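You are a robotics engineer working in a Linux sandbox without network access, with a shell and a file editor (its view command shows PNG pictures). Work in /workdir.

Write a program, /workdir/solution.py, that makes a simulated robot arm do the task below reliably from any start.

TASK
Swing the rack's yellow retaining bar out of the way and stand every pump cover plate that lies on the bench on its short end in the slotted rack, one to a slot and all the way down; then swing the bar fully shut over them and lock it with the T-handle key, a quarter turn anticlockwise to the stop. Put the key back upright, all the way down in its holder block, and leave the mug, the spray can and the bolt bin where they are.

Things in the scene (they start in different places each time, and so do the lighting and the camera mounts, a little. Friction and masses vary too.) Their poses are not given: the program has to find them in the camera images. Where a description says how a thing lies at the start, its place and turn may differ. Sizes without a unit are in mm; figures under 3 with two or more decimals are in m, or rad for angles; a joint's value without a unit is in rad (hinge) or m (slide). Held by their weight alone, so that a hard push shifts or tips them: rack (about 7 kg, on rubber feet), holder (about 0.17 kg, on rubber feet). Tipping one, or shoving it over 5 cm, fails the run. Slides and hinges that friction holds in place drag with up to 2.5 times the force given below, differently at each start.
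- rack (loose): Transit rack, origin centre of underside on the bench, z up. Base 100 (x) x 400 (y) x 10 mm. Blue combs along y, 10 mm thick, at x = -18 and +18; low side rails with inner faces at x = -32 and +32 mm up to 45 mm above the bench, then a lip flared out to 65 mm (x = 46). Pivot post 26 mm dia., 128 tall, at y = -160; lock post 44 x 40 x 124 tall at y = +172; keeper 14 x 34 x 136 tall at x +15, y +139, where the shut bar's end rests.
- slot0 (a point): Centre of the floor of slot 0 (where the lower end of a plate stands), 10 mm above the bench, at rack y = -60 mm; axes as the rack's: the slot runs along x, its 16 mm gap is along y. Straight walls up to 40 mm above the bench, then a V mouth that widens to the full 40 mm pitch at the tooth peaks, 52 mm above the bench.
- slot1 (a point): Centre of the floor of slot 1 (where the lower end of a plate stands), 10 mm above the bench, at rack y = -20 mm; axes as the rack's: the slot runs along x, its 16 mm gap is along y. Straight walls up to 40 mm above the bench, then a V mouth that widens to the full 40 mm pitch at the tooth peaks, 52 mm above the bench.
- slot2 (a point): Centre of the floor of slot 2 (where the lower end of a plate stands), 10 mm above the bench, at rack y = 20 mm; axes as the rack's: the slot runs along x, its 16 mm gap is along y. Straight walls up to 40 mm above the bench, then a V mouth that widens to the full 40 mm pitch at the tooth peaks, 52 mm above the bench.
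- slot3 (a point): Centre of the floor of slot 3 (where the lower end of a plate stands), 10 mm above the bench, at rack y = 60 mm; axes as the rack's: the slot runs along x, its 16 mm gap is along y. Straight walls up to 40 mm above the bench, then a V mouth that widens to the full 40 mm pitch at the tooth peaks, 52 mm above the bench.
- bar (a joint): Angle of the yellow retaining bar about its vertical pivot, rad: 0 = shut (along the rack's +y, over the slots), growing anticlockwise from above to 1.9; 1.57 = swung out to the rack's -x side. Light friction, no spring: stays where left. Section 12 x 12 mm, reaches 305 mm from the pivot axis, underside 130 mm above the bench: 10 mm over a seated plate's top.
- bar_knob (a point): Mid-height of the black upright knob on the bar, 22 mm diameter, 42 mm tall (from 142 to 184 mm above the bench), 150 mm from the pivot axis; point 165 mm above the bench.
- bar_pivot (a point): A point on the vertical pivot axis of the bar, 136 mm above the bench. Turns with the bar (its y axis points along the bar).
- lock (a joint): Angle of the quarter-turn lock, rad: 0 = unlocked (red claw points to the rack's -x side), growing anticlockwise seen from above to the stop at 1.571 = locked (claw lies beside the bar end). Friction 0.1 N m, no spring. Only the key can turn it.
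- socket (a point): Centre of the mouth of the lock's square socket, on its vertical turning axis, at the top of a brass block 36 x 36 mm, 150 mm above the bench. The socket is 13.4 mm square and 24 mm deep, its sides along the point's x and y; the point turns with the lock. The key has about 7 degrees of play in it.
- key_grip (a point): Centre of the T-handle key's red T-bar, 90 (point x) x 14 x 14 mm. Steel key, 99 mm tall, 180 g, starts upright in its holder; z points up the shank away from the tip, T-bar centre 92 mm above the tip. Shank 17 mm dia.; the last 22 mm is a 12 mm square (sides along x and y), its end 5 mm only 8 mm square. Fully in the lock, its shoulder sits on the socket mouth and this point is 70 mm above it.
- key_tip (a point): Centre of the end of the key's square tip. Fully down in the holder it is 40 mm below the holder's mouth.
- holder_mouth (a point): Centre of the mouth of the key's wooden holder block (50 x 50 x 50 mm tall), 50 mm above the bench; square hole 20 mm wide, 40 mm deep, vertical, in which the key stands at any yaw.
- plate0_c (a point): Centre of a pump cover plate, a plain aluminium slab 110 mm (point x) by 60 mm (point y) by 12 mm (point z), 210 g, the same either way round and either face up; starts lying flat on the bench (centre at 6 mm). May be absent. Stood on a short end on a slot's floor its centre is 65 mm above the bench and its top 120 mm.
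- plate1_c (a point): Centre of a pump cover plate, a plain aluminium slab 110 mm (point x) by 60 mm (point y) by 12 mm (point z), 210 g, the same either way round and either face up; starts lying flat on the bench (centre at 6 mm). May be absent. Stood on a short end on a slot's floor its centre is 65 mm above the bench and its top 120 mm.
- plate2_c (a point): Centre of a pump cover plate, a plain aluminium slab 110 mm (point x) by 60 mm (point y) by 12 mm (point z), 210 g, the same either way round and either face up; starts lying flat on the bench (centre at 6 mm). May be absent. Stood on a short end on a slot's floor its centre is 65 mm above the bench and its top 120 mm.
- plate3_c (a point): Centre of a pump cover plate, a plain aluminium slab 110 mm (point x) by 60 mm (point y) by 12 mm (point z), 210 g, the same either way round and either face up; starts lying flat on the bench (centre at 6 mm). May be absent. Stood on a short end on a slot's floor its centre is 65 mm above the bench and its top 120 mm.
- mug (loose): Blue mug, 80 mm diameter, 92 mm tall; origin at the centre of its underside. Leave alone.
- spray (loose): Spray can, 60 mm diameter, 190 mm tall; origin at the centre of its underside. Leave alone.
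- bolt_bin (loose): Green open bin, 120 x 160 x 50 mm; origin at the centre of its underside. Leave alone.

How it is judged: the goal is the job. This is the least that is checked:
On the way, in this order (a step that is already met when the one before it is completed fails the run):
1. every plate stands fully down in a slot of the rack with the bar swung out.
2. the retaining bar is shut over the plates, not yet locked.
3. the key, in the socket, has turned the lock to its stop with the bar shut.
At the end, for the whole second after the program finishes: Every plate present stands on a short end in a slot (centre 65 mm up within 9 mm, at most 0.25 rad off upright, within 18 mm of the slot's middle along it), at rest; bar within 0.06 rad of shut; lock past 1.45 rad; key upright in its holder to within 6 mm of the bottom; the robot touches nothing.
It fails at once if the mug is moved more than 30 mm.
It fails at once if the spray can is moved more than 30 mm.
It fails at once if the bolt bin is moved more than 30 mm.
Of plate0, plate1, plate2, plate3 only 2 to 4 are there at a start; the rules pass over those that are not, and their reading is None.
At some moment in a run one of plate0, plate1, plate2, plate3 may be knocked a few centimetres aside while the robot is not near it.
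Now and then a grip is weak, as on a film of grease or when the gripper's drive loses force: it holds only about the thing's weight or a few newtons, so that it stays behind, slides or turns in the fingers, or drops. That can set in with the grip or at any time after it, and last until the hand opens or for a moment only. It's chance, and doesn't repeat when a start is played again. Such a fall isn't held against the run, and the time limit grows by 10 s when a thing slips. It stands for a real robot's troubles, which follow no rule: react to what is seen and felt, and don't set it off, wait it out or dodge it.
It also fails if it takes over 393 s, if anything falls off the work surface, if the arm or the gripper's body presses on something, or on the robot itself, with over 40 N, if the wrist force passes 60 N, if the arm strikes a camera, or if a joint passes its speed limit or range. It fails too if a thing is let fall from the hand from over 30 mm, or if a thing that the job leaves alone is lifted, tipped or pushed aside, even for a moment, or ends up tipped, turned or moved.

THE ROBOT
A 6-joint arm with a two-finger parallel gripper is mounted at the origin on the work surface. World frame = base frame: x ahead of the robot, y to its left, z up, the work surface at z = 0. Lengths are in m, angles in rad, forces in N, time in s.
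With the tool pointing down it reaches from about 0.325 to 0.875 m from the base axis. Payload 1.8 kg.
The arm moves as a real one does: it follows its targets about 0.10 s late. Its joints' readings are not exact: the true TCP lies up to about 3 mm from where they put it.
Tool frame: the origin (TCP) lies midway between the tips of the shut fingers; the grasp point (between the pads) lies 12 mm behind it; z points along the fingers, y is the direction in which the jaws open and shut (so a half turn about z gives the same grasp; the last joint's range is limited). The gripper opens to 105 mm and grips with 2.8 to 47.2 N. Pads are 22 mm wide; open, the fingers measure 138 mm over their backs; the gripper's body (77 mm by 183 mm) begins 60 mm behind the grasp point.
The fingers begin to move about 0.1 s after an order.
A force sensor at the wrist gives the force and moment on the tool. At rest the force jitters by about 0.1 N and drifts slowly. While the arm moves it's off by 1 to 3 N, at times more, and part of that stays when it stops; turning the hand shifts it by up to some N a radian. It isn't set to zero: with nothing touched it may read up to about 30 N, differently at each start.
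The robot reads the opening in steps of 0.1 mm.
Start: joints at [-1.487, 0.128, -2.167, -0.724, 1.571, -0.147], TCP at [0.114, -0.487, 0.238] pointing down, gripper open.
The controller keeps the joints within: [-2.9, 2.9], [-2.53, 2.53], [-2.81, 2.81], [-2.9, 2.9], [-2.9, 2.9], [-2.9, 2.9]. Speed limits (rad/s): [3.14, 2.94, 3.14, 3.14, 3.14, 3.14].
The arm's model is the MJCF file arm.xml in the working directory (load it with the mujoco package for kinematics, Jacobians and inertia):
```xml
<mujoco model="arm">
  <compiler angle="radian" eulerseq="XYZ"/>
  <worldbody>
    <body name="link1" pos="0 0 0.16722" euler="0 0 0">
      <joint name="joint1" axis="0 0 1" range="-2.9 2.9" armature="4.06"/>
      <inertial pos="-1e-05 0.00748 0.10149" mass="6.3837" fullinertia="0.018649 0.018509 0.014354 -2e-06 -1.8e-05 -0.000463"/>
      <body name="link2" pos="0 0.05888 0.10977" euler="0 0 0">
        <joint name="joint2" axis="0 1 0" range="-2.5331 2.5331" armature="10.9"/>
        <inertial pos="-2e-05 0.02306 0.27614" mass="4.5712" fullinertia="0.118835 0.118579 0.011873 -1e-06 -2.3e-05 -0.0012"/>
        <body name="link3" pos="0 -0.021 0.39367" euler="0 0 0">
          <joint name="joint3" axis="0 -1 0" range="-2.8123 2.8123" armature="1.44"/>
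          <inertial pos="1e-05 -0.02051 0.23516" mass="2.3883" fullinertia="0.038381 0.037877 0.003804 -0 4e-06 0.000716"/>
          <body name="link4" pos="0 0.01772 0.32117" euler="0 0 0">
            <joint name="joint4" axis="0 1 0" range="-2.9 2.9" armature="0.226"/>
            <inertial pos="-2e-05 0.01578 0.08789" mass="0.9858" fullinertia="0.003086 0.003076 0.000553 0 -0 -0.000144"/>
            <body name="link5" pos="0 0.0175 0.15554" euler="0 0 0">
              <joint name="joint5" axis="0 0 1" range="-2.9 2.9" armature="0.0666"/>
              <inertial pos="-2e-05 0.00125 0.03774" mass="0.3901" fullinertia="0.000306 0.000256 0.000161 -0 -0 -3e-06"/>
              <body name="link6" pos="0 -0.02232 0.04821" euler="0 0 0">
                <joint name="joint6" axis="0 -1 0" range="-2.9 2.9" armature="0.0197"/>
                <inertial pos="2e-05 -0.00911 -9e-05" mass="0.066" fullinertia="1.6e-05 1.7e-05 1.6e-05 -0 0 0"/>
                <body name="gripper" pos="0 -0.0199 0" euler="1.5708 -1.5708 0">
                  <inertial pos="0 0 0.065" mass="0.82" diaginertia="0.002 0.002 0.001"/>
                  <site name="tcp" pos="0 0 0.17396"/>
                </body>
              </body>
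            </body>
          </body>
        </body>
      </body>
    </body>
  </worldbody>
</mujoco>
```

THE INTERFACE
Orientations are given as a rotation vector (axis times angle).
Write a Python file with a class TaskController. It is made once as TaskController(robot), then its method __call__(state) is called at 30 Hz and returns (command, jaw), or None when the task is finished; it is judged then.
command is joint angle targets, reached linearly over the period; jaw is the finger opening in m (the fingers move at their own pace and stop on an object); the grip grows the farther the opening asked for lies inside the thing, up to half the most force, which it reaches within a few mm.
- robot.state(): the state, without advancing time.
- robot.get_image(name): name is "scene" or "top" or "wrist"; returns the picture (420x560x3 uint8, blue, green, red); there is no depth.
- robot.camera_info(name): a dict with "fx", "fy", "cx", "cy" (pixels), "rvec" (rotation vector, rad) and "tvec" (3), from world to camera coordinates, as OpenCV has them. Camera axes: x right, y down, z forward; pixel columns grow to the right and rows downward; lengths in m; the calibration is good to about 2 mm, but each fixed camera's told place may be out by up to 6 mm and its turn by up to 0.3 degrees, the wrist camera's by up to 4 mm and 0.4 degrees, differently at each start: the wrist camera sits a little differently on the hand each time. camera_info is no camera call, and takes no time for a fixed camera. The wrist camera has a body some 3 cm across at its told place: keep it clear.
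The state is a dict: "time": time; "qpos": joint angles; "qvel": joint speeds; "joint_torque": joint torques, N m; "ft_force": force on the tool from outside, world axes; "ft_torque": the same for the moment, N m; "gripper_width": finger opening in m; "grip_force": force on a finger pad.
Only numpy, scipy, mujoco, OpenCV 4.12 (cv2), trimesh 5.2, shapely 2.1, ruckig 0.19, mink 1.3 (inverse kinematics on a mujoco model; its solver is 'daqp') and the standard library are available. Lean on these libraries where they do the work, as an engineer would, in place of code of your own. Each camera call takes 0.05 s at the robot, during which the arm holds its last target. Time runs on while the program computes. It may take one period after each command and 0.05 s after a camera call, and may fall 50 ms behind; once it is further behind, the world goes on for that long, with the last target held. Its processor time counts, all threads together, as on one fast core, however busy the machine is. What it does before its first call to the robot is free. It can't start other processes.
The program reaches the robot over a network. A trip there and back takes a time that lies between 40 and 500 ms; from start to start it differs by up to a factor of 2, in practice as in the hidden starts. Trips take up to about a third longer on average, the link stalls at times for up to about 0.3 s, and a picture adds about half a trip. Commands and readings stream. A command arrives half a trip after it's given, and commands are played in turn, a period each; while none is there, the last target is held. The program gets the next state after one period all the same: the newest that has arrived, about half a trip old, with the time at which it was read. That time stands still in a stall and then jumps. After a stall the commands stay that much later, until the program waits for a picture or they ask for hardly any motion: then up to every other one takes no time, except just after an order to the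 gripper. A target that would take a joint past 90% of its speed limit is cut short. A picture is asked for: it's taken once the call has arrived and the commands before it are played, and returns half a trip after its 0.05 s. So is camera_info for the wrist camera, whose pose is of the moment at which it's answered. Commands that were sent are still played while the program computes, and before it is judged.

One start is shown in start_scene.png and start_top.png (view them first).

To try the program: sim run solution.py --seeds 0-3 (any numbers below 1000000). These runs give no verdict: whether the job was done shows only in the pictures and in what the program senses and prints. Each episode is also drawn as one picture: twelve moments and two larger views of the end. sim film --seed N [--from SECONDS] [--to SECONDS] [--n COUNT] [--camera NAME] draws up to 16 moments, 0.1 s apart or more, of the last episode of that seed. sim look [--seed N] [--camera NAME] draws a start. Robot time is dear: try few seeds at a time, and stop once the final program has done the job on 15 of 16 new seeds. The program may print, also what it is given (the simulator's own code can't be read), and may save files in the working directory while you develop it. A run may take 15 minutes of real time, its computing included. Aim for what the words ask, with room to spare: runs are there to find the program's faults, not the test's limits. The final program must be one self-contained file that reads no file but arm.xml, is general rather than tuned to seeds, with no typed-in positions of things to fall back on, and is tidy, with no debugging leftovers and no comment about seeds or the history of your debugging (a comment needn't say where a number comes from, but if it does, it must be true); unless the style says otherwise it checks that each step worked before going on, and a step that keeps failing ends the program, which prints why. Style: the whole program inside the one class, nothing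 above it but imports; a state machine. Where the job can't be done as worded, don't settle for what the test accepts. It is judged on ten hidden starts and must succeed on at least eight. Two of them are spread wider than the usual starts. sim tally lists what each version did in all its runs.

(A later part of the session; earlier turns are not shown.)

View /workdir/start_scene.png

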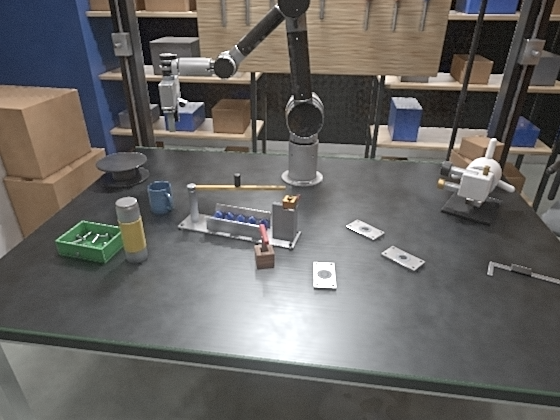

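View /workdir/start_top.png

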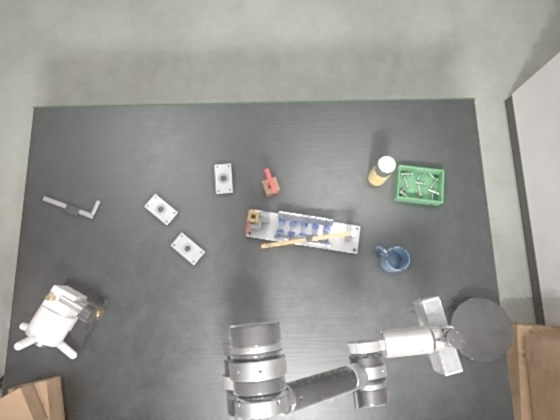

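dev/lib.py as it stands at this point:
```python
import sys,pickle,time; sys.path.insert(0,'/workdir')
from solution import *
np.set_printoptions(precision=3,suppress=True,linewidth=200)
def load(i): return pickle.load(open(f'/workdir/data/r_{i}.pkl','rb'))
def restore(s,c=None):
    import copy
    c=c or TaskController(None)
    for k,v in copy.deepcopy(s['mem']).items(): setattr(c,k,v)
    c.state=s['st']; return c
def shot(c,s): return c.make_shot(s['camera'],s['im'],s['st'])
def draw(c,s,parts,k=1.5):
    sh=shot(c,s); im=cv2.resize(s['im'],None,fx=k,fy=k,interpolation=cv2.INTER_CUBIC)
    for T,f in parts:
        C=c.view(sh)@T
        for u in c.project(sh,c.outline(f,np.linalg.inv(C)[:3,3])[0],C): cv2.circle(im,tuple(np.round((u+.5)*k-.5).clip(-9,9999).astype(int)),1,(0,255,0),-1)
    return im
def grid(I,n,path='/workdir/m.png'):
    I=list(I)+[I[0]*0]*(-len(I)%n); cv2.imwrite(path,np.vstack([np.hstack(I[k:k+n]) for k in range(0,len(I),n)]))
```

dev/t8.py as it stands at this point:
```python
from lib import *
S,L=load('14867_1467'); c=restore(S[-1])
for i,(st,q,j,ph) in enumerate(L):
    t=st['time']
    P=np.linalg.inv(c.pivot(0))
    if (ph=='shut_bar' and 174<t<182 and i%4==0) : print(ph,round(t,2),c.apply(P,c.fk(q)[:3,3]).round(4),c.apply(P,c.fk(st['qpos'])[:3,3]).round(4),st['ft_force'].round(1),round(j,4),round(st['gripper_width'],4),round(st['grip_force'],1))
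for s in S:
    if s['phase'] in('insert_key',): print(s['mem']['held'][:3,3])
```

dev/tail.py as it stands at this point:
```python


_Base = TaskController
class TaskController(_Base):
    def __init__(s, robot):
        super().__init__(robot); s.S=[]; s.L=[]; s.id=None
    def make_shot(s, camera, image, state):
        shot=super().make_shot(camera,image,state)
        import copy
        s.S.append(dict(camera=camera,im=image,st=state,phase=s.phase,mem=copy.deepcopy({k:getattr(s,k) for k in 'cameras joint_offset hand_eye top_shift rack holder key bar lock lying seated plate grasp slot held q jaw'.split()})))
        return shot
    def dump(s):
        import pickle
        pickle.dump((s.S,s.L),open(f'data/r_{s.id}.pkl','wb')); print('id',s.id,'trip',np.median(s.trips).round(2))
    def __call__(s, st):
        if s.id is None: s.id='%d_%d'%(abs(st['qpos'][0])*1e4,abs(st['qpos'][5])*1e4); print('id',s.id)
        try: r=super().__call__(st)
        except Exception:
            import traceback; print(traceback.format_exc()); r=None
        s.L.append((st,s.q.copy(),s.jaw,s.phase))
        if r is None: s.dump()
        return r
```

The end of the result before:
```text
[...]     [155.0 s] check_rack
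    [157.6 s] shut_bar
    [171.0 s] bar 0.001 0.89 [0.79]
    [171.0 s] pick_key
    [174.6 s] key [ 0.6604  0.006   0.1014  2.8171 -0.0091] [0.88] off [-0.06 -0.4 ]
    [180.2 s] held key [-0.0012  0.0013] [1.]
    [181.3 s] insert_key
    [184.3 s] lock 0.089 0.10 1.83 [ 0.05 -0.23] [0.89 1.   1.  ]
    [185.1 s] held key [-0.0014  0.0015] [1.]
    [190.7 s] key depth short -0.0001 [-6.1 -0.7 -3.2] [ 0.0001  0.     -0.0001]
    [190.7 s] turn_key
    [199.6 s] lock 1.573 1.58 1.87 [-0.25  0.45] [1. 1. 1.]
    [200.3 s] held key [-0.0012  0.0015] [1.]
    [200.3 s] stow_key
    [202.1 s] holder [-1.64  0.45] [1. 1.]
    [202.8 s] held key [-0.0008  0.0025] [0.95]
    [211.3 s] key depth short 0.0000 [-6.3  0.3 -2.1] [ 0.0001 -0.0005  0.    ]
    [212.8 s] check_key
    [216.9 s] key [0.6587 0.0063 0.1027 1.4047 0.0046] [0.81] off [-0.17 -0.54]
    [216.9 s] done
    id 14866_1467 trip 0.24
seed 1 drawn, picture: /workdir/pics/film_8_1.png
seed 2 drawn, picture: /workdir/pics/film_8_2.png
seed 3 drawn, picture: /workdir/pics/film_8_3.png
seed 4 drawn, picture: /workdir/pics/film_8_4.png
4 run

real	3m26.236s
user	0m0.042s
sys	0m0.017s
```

```bash
cd /workdir; sed -i "s/s.id='%d_%d'%(abs(st\['qpos'\]\[0\])\*1e4,abs(st\['qpos'\]\[5\])\*1e4)/s.id='%06d'%(__import__('time').time_ns()\/\/1000%1000000)/" dev/tail.py; cat > dev/t8.py <<'E'
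from lib import *
S,L=load('14866_1466'); c=restore(S[-1])
for i,(st,q,j,ph) in enumerate(L):
    t=st['time']
    if (ph in('turn_key','stow_key') and t<227 and i%5==0) or (ph=='insert_key' and t>205 and i%8==0): print(ph,round(t,2),(c.fk(q)[:3,3]*1e3).round(1),((c.fk(st['qpos'])[:3,3]-c.fk(q)[:3,3])*1e3).round(1),q[5].round(2),st['qpos'][5].round(2),st['ft_force'].round(1),st['ft_torque'].round(2),round(st['gripper_width'],4),round(st['grip_force'],1))
I=[s['im'] for s in S if s['st']['time']>197]
grid(I,3)
E
python dev/t8.py; sim film --seed 3 --from 216 --to 238 --n 12 --camera scene; sim film --seed 1 --from 99 --to 101 --n 2 --camera wrist
```

View /workdir/m.png

```text
insert_key 205.46 [425.6 -82.5 239.9] [ 0.2 -0.5 -0.1] 1.04 1.04 [ 2.9  0.1 -1.7] [ 0.   -0.03  0.02] 0.0139 23.6
insert_key 205.72 [425.6 -82.5 237.8] [-0.  -0.4  1.8] 1.04 1.04 [ 2.9  0.1 -1.8] [-0.   -0.03  0.02] 0.0139 23.6
insert_key 205.97 [425.6 -82.5 235.7] [ 0.1 -0.4  3.9] 1.04 1.04 [ 3.1  0.2 -1.9] [ 0.01 -0.03  0.02] 0.0139 23.6
insert_key 206.24 [425.6 -82.5 233.8] [-0.  -0.4  3.8] 1.04 1.04 [ 3.1  0.2 -1.8] [-0.   -0.03  0.02] 0.0139 23.6
insert_key 206.53 [425.6 -82.5 231.7] [-0.1 -0.3  3. ] 1.04 1.04 [ 3.   0.2 -1.4] [ 0.   -0.05  0.04] 0.0139 23.6
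insert_key 206.8 [425.6 -82.5 229.5] [-0.1 -0.3  2.9] 1.04 1.04 [ 3.  -0.  -1.5] [-0.   -0.04  0.03] 0.0139 23.6
insert_key 207.06 [425.6 -82.5 227.4] [-0.1 -0.3  3. ] 1.04 1.04 [ 2.9 -0.1 -1.5] [ 0.01 -0.03  0.02] 0.0139 23.6
insert_key 207.33 [425.6 -82.5 225.2] [-0.1 -0.3  2.9] 1.04 1.04 [ 3.1 -0.1 -1.6] [-0.   -0.04  0.03] 0.0139 23.6
insert_key 207.58 [425.6 -82.5 223.1] [-0.1 -0.3  3.1] 1.04 1.04 [ 3.2  0.1 -1.6] [ 0.01 -0.05  0.03] 0.0139 23.6
insert_key 207.86 [425.6 -82.5 221. ] [-0.1 -0.3  3. ] 1.04 1.04 [ 3.   0.  -1.5] [-0.01 -0.05  0.02] 0.0139 23.6
insert_key 208.12 [425.6 -82.5 218.8] [-0.1 -0.3  3.1] 1.04 1.04 [ 3.2  0.  -1.5] [ 0.01 -0.05  0.04] 0.0139 23.6
insert_key 208.38 [425.6 -82.5 216.7] [0.  0.1 3. ] 1.04 1.04 [ 2.9 -0.2 -1.6] [-0.   -0.03  0.03] 0.0139 23.6
insert_key 208.64 [425.6 -82.5 214.6] [0.1 0.3 3.1] 1.04 1.04 [ 2.6  0.  -1.4] [-0.   -0.03  0.03] 0.0139 23.6
insert_key 208.92 [425.6 -82.5 214.1] [0.1 0.3 1.4] 1.04 1.04 [ 2.8  0.1 -1.5] [-0.   -0.03  0.02] 0.0139 23.6
turn_key 209.31 [425.6 -82.5 214.1] [0.3 0.2 0.2] 1.03 1.04 [2.6 0.3 0.7] [0.03 0.06 0.03] 0.0139 23.6
turn_key 209.46 [425.5 -82.5 214.1] [0.4 0.2 0.2] 0.95 1.04 [2.7 0.2 0.7] [0.04 0.06 0.02] 0.0139 23.6
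turn_key 209.46 [425.5 -82.5 214.1] [0.4 0.2 0.2] 0.84 1.04 [2.7 0.2 0.7] [0.04 0.06 0.02] 0.0139 23.6
turn_key 209.82 [425.5 -82.6 214.1] [0.4 0.2 0.2] 0.73 1.02 [3.  0.  0.6] [ 0.   -0.02  0.02] 0.0139 23.6
turn_key 209.96 [425.5 -82.6 214.1] [0.5 0.3 0.2] 0.62 0.96 [ 2.8 -0.   1.2] [ 0.   -0.03  0.02] 0.0139 23.6
turn_key 210.15 [425.4 -82.6 214.1] [0.5 0.2 0.2] 0.51 0.84 [ 3.3 -1.   0.3] [-0.19 -0.25 -0.15] 0.0139 23.6
turn_key 210.32 [425.4 -82.6 214.1] [0.5 0.3 0.2] 0.4 0.73 [ 3.5 -0.5 -0.5] [-0.21 -0.25 -0.16] 0.0139 23.6
turn_key 210.47 [425.4 -82.6 214.1] [0.5 0.3 0.2] 0.29 0.63 [ 3.4 -1.1 -0.5] [-0.22 -0.27 -0.16] 0.0139 23.6
turn_key 210.65 [425.4 -82.7 214.1] [0.5 0.3 0.2] 0.18 0.51 [ 3.7 -0.6  0.1] [-0.21 -0.26 -0.17] 0.0139 23.6
turn_key 210.82 [425.4 -82.7 214.1] [0.6 0.3 0.2] 0.07 0.4 [ 4.2 -0.6 -0.2] [-0.21 -0.28 -0.17] 0.0139 23.6
turn_key 210.98 [425.4 -82.7 214.1] [0.6 0.4 0.2] -0.04 0.29 [ 3.9 -0.9 -0.4] [-0.22 -0.29 -0.17] 0.0139 23.6
turn_key 211.15 [425.4 -82.7 214.1] [0.6 0.4 0.2] -0.15 0.18 [ 4.  -1.1 -0.8] [-0.22 -0.3  -0.17] 0.0139 23.6
turn_key 211.28 [425.4 -82.8 214.1] [0.6 0.4 0.2] -0.26 0.1 [ 3.9 -1.1 -0. ] [-0.19 -0.31 -0.18] 0.0139 23.6
turn_key 211.46 [425.4 -82.8 214.1] [0.6 0.4 0.2] -0.36 -0.02 [ 3.5 -0.5 -0.3] [-0.21 -0.31 -0.18] 0.0139 23.6
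turn_key 211.66 [425.4 -82.8 214.1] [0.6 0.5 0.3] -0.4 -0.15 [ 3.8 -0.4  0.1] [-0.2  -0.37 -0.18] 0.0139 23.6
turn_key 211.82 [425.4 -82.8 214.1] [0.6 0.5 0.3] -0.4 -0.26 [ 3.9 -0.8 -0.5] [-0.18 -0.35 -0.19] 0.0139 23.6
turn_key 212.26 [425.4 -82.8 214.1] [0.6 0.5 0.3] -0.4 -0.4 [ 3.9 -0.7 -0.3] [-0.19 -0.37 -0.16] 0.0139 23.6
turn_key 212.4 [425.4 -82.8 214.1] [0.6 0.5 0.3] -0.43 -0.4 [ 4.  -0.6 -0.3] [-0.18 -0.36 -0.17] 0.0139 23.6
turn_key 212.58 [425.4 -82.8 214.1] [0.6 0.4 0.3] -0.47 -0.4 [ 4.3 -0.3 -0.4] [-0.04 -0.42 -0.17] 0.0139 23.6
turn_key 212.74 [425.4 -82.8 214.1] [0.4 0.4 0.2] -0.5 -0.43 [4.6 0.2 3.9] [ 0.04 -0.57 -0.16] 0.0139 23.6
turn_key 212.93 [425.4 -82.8 214.1] [0.4 0.3 0.2] -0.53 -0.46 [4.8 0.5 4.1] [ 0.19 -0.59 -0.16] 0.0139 23.6
turn_key 213.06 [425.4 -82.8 214.1] [0.4 0.3 0.2] -0.56 -0.49 [5. 1. 4.] [ 0.18 -0.6  -0.16] 0.0139 23.6
turn_key 213.26 [425.4 -82.9 214.1] [0.4 0.2 0.2] -0.6 -0.53 [5.2 1.1 4. ] [ 0.3  -0.63 -0.19] 0.0139 23.6
turn_key 213.43 [425.4 -82.9 214.1] [0.4 0.2 0.2] -0.6 -0.56 [5.1 1.  3.9] [ 0.29 -0.62 -0.16] 0.0139 23.6
turn_key 213.59 [425.4 -82.9 214.1] [0.4 0.2 0.2] -0.6 -0.59 [5.  1.2 4. ] [ 0.3  -0.63 -0.16] 0.0139 23.6
turn_key 214.01 [425.4 -82.8 214.1] [0.3 0.2 0.2] -0.57 -0.6 [5.1 1.6 4. ] [ 0.42 -0.67 -0.17] 0.0139 23.6
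turn_key 214.16 [425.4 -82.8 214.1] [0.3 0.1 0.2] -0.5 -0.6 [5.3 1.6 3.9] [ 0.41 -0.67 -0.17] 0.0139 23.6
turn_key 214.34 [425.4 -82.8 214.1] [0.3 0.1 0.2] -0.44 -0.57 [5.2 1.3 3.6] [ 0.38 -0.64 -0.04] 0.0139 23.6
turn_key 214.51 [425.4 -82.8 214.1] [0.2 0.1 0.1] -0.4 -0.51 [4.9 0.5 5.7] [ 0.23 -0.6   0.01] 0.0139 23.6
turn_key 214.67 [425.4 -82.8 214.8] [ 0.2 -0.  -0.6] -0.4 -0.45 [4.4 0.3 6.1] [ 0.09 -0.43  0.02] 0.0139 23.6
turn_key 214.82 [425.3 -82.8 220.1] [ 0.1 -0.1 -5.9] -0.4 -0.41 [3.5 0.3 6. ] [ 0.05 -0.3   0.01] 0.0139 23.6
turn_key 214.99 [425.3 -82.8 225.8] [  0.   -0.1 -11.7] -0.4 -0.4 [ 4.4 -0.1 10.9] [-0.05 -0.5   0.02] 0.0139 23.6
turn_key 215.17 [425.3 -82.8 229.2] [ -3.2   1.  -15.1] -0.4 -0.4 [ 6.8 -1.6  5.6] [-0.42 -1.01  0.01] 0.0139 23.6
turn_key 215.3 [425.3 -82.8 230.3] [ -5.4   1.8 -14. ] -0.4 -0.4 [ 5.5 -1.5 -2.7] [-0.42 -0.77  0.  ] 0.0139 23.6
turn_key 215.3 [425.3 -82.8 230.3] [ -5.4   1.8 -14. ] -0.4 -0.4 [ 5.5 -1.5 -2.7] [-0.42 -0.77  0.  ] 0.0139 23.6
turn_key 215.67 [425.3 -82.8 236. ] [-1.8  0.4 -8.5] -0.4 -0.4 [-0.5  0.3 -2.4] [0.02 0.79 0.  ] 0.0139 23.6
turn_key 215.84 [425.3 -82.8 241.7] [ -0.8   0.1 -12.6] -0.4 -0.4 [-0.5 -0.4 -2.1] [-0.05  0.79 -0.01] 0.0139 23.6
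turn_key 216.0 [425.3 -82.8 247.4] [  0.3   0.2 -13.4] -0.4 -0.4 [ 2.  -0.1 -1.7] [-0.02  0.31  0.01] 0.0139 23.6
turn_key 216.16 [425.3 -82.8 253.1] [  0.6   0.1 -12.4] -0.4 -0.4 [ 2.7  0.6 -1.8] [ 0.01 -0.04  0.01] 0.0139 23.6
turn_key 216.32 [425.3 -82.8 258.4] [  0.3   0.2 -12.5] -0.4 -0.4 [ 2.9  0.1 -1.7] [ 0.01 -0.03 -0.  ] 0.0139 23.6
turn_key 216.47 [425.4 -82.8 259.1] [ 0.1 -0.  -8.3] -0.4 -0.4 [ 2.4 -0.  -2.1] [ 0.01 -0.03  0.  ] 0.0139 23.6
turn_key 216.65 [425.3 -82.8 259.1] [ 0.  -0.3 -2.4] -0.4 -0.4 [ 3.   0.2 -1.5] [ 0.01 -0.04  0.  ] 0.0139 23.6
turn_key 217.06 [418.2 -84.4 260.7] [ 7.1  1.3 -1. ] -0.41 -0.4 [ 2.8  0.2 -1.8] [ 0.02 -0.05  0.01] 0.0139 23.6
turn_key 217.21 [393.9 -89.  264.7] [31.4  5.9 -5. ] -0.44 -0.4 [ 2.8  0.3 -1.7] [ 0.02 -0.03  0.  ] 0.0139 23.6
turn_key 217.39 [372.3 -91.9 266.6] [49.4  6.9 -4.2] -0.47 -0.4 [ 4.5 -0.6 -1.4] [ 0.01 -0.19 -0.01] 0.0139 23.6
turn_key 217.56 [368.3 -92.3 266.8] [30.1  2.9 -0.1] -0.47 -0.43 [ 2.7 -1.1 -1.2] [ 0.01 -0.03  0.01] 0.0139 23.6
turn_key 217.72 [368.3 -92.3 266.8] [10.5 -0.3  4.6] -0.47 -0.46 [ 1.8 -0.4 -1.7] [ 0.02  0.01 -0.  ] 0.0139 23.6
turn_key 217.89 [368.3 -92.3 266.8] [ 1.7 -0.8  3.3] -0.47 -0.47 [ 2.3 -0.1 -1.6] [0.02 0.   0.01] 0.0139 23.6
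turn_key 218.41 [368.3 -92.3 266.8] [ 0.1 -0.1  1.1] -0.47 -0.47 [ 2.7  0.3 -1.5] [ 0.02 -0.03  0.01] 0.0139 23.6
turn_key 218.57 [368.3 -92.3 266.8] [0.1 0.1 0.3] -0.47 -0.47 [ 3.  -0.1 -1.4] [ 0.01 -0.04  0.01] 0.0139 23.6
stow_key 219.08 [373.5 -91.7 267.9] [-5.2 -0.5 -1.2] -0.47 -0.47 [ 2.8  0.  -1.4] [ 0.02 -0.04  0.01] 0.0139 23.6
stow_key 219.27 [405.5 -86.7 273.3] [-37.2  -5.6  -6.6] -0.42 -0.47 [ 2.8  0.  -1.5] [ 0.01 -0.03  0.  ] 0.0139 23.6
stow_key 219.43 [463.8 -71.3 276.5] [-94.8 -21.1 -12.1] -0.34 -0.47 [ 0.8 -0.1 -2.8] [0.01 0.12 0.  ] 0.0139 23.6
stow_key 219.6 [518.8 -48.8 272. ] [-122.   -41.    -1.7] -0.27 -0.43 [ 1.   0.2 -2.1] [-0.05  0.09  0.  ] 0.0139 23.6
stow_key 219.73 [544.5 -35.2 267.3] [-105.4  -44.8    5.4] -0.23 -0.37 [ 2.  -1.7 -1.7] [-0.05 -0.03 -0.  ] 0.0139 23.6
stow_key 219.93 [547.2 -33.7 266.7] [-39.7 -21.2  -1.4] -0.23 -0.28 [ 3.4  0.5 -2.3] [ 0.02 -0.19 -0.  ] 0.0139 23.6
stow_key 220.09 [547.2 -33.7 266.7] [-11.3  -6.1  -9.2] -0.23 -0.24 [ 3.4  0.5 -2.7] [ 0.05 -0.15  0.  ] 0.0139 23.6
stow_key 220.27 [547.2 -33.7 266.7] [-2.8 -2.  -5.3] -0.23 -0.23 [ 2.6 -0.3 -1.2] [ 0.02 -0.07 -0.  ] 0.0139 23.6
stow_key 220.76 [547.2 -33.7 266.7] [-0.2 -0.  -0.4] -0.23 -0.23 [ 2.7  0.3 -1.8] [ 0.01 -0.03 -0.  ] 0.0139 23.6
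stow_key 220.95 [547.2 -33.7 266.7] [-0.1  0.1 -0.2] -0.23 -0.23 [ 2.4  0.2 -1.7] [ 0.02 -0.04  0.  ] 0.0139 23.6
stow_key 221.49 [549.6 -33.3 262. ] [-2.5 -0.4  4.6] -0.23 -0.23 [ 2.5  0.2 -1.6] [ 0.03 -0.04  0.01] 0.0139 23.6
stow_key 221.65 [559.  -31.7 244.1] [-11.8  -2.   22.6] -0.22 -0.23 [ 2.5  0.3 -1.8] [ 0.01 -0.04  0.01] 0.0139 23.6
stow_key 221.82 [570.4 -29.7 222.3] [-20.3  -3.9  46. ] -0.21 -0.23 [ 2.4  0.  -1. ] [0.01 0.   0.02] 0.0139 23.6
stow_key 222.0 [581.8 -27.8 200.5] [-21.8  -4.1  50.7] -0.21 -0.22 [ 2.6  1.2 -1.3] [ 0.03 -0.03  0.01] 0.0139 23.6
stow_key 222.12 [593.2 -25.9 178.8] [-25.5  -4.4  53.1] -0.2 -0.22 [ 3.3 -0.3 -1. ] [ 0.01 -0.05  0.02] 0.0139 23.6
stow_key 222.32 [602.6 -24.3 160.8] [-22.4  -3.6  45.1] -0.2 -0.21 [ 2.8  0.3 -1.3] [ 0.02 -0.05  0.02] 0.0139 23.6
stow_key 222.49 [605.1 -23.8 156.1] [-17.8  -2.5  32.6] -0.19 -0.2 [ 1.9  0.1 -2. ] [ 0.01  0.04 -0.  ] 0.0139 23.6
stow_key 222.66 [605.1 -23.8 154.6] [-6.2 -1.2 19. ] -0.19 -0.2 [ 2.9  0.3 -1.5] [ 0.01 -0.06  0.01] 0.0139 23.6
stow_key 222.8 [605.1 -23.8 148.1] [-1.7  0.1  9.7] -0.19 -0.2 [ 2.5  0.2 -2.4] [ 0.02 -0.07  0.  ] 0.0139 23.6
stow_key 222.98 [605.1 -23.8 141.7] [ 0.2  0.2 14.2] -0.19 -0.19 [ 2.5 -0.1 -1.4] [ 0.01 -0.04  0.  ] 0.0139 23.6
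stow_key 223.17 [605.1 -23.8 140.1] [ 2.8 -0.2 14.3] -0.19 -0.19 [ 3.1  0.3 -1.2] [ 0.01 -0.04  0.  ] 0.0139 23.6
stow_key 223.32 [605.1 -23.8 140.1] [ 3.7 -0.5  7.5] -0.19 -0.19 [ 3.2 -0.  -1.3] [ 0.03 -0.07  0.01] 0.0139 23.6
stow_key 223.71 [605.1 -23.8 139.1] [ 0.4 -0.   0.6] -0.19 -0.19 [ 2.9  0.2 -1.6] [ 0.01 -0.04  0.  ] 0.0139 23.6
stow_key 223.88 [605.1 -23.8 137.8] [0.  0.  1.7] -0.19 -0.19 [ 2.9  0.1 -1.5] [ 0.02 -0.04  0.01] 0.0139 23.6
stow_key 224.05 [605.1 -23.8 136.5] [0.1 0.  3.1] -0.19 -0.19 [ 2.9  0.2 -1.6] [ 0.01 -0.05  0.  ] 0.0139 23.6
stow_key 224.22 [605.1 -23.8 135.4] [ 0.5 -0.   4.3] -0.19 -0.19 [ 2.8  0.2 -1.4] [ 0.01 -0.04 -0.  ] 0.0139 23.6
stow_key 224.38 [605.1 -23.8 134. ] [0.2 0.  3.4] -0.19 -0.19 [ 2.9  0.3 -1.5] [ 0.02 -0.03  0.01] 0.0139 23.6
stow_key 224.54 [605.1 -23.8 132.7] [0.  0.  2.7] -0.19 -0.19 [ 2.6 -0.  -1.3] [ 0.01 -0.04  0.  ] 0.0139 23.6
stow_key 224.72 [605.1 -23.8 131.4] [-0.   0.   2.7] -0.19 -0.19 [ 2.4 -0.  -1.4] [ 0.04  0.02 -0.  ] 0.0139 23.6
stow_key 224.88 [605.1 -23.8 130. ] [-0.   0.   2.7] -0.19 -0.19 [ 2.2  0.  -1.3] [0.04 0.04 0.  ] 0.0139 23.6
stow_key 225.06 [605.1 -23.8 128.7] [-0.   0.1  2.6] -0.19 -0.19 [ 2.1 -0.1 -1.2] [ 0.03  0.06 -0.  ] 0.0139 23.6
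stow_key 225.21 [605.1 -23.8 127.4] [0.3 0.  3.1] -0.19 -0.19 [1.4 0.1 1.8] [ 0.07  0.29 -0.01] 0.0139 23.6
stow_key 225.38 [606.  -23.9 130.1] [0. 0. 0.] -0.19 -0.19 [0.1 0.6 6.9] [ 0.1   0.56 -0.01] 0.0139 23.6
stow_key 225.55 [606.  -23.9 130.1] [ 0.8 -0.1 -0.3] -0.19 -0.19 [-0.6  0.3 11.1] [ 0.05  0.75 -0.  ] 0.0139 23.6
stow_key 225.93 [605.8 -23.9 132.6] [ 1.5 -0.2 -3. ] -0.19 -0.19 [-0.9  0.3 12.3] [ 0.02  0.79 -0.01] 0.0139 23.6
stow_key 226.12 [605.2 -23.9 138.7] [ 2.1 -0.3 -9.1] -0.19 -0.19 [-0.8  0.4 12.4] [-0.    0.79 -0.01] 0.0139 23.6
stow_key 226.28 [605.1 -23.8 140.1] [  1.7  -0.3 -10.4] -0.19 -0.19 [-0.   0.3  9.6] [0.02 0.61 0.01] 0.0139 23.6
stow_key 226.45 [606.9 -23.8 140.1] [-4.   0.3 -8.4] -0.19 -0.19 [ 2.4  0.4 -2. ] [ 0.03 -0.02  0.  ] 0.0139 23.6
stow_key 226.53 [607.1 -23.8 140.1] [-4.6  0.4 -5.7] -0.19 -0.19 [ 2.6  0.1 -1.7] [ 0.01 -0.05  0.  ] 0.0139 23.6
picture: /workdir/pics/part_0_3.png
picture: /workdir/pics/part_1_1.png
```

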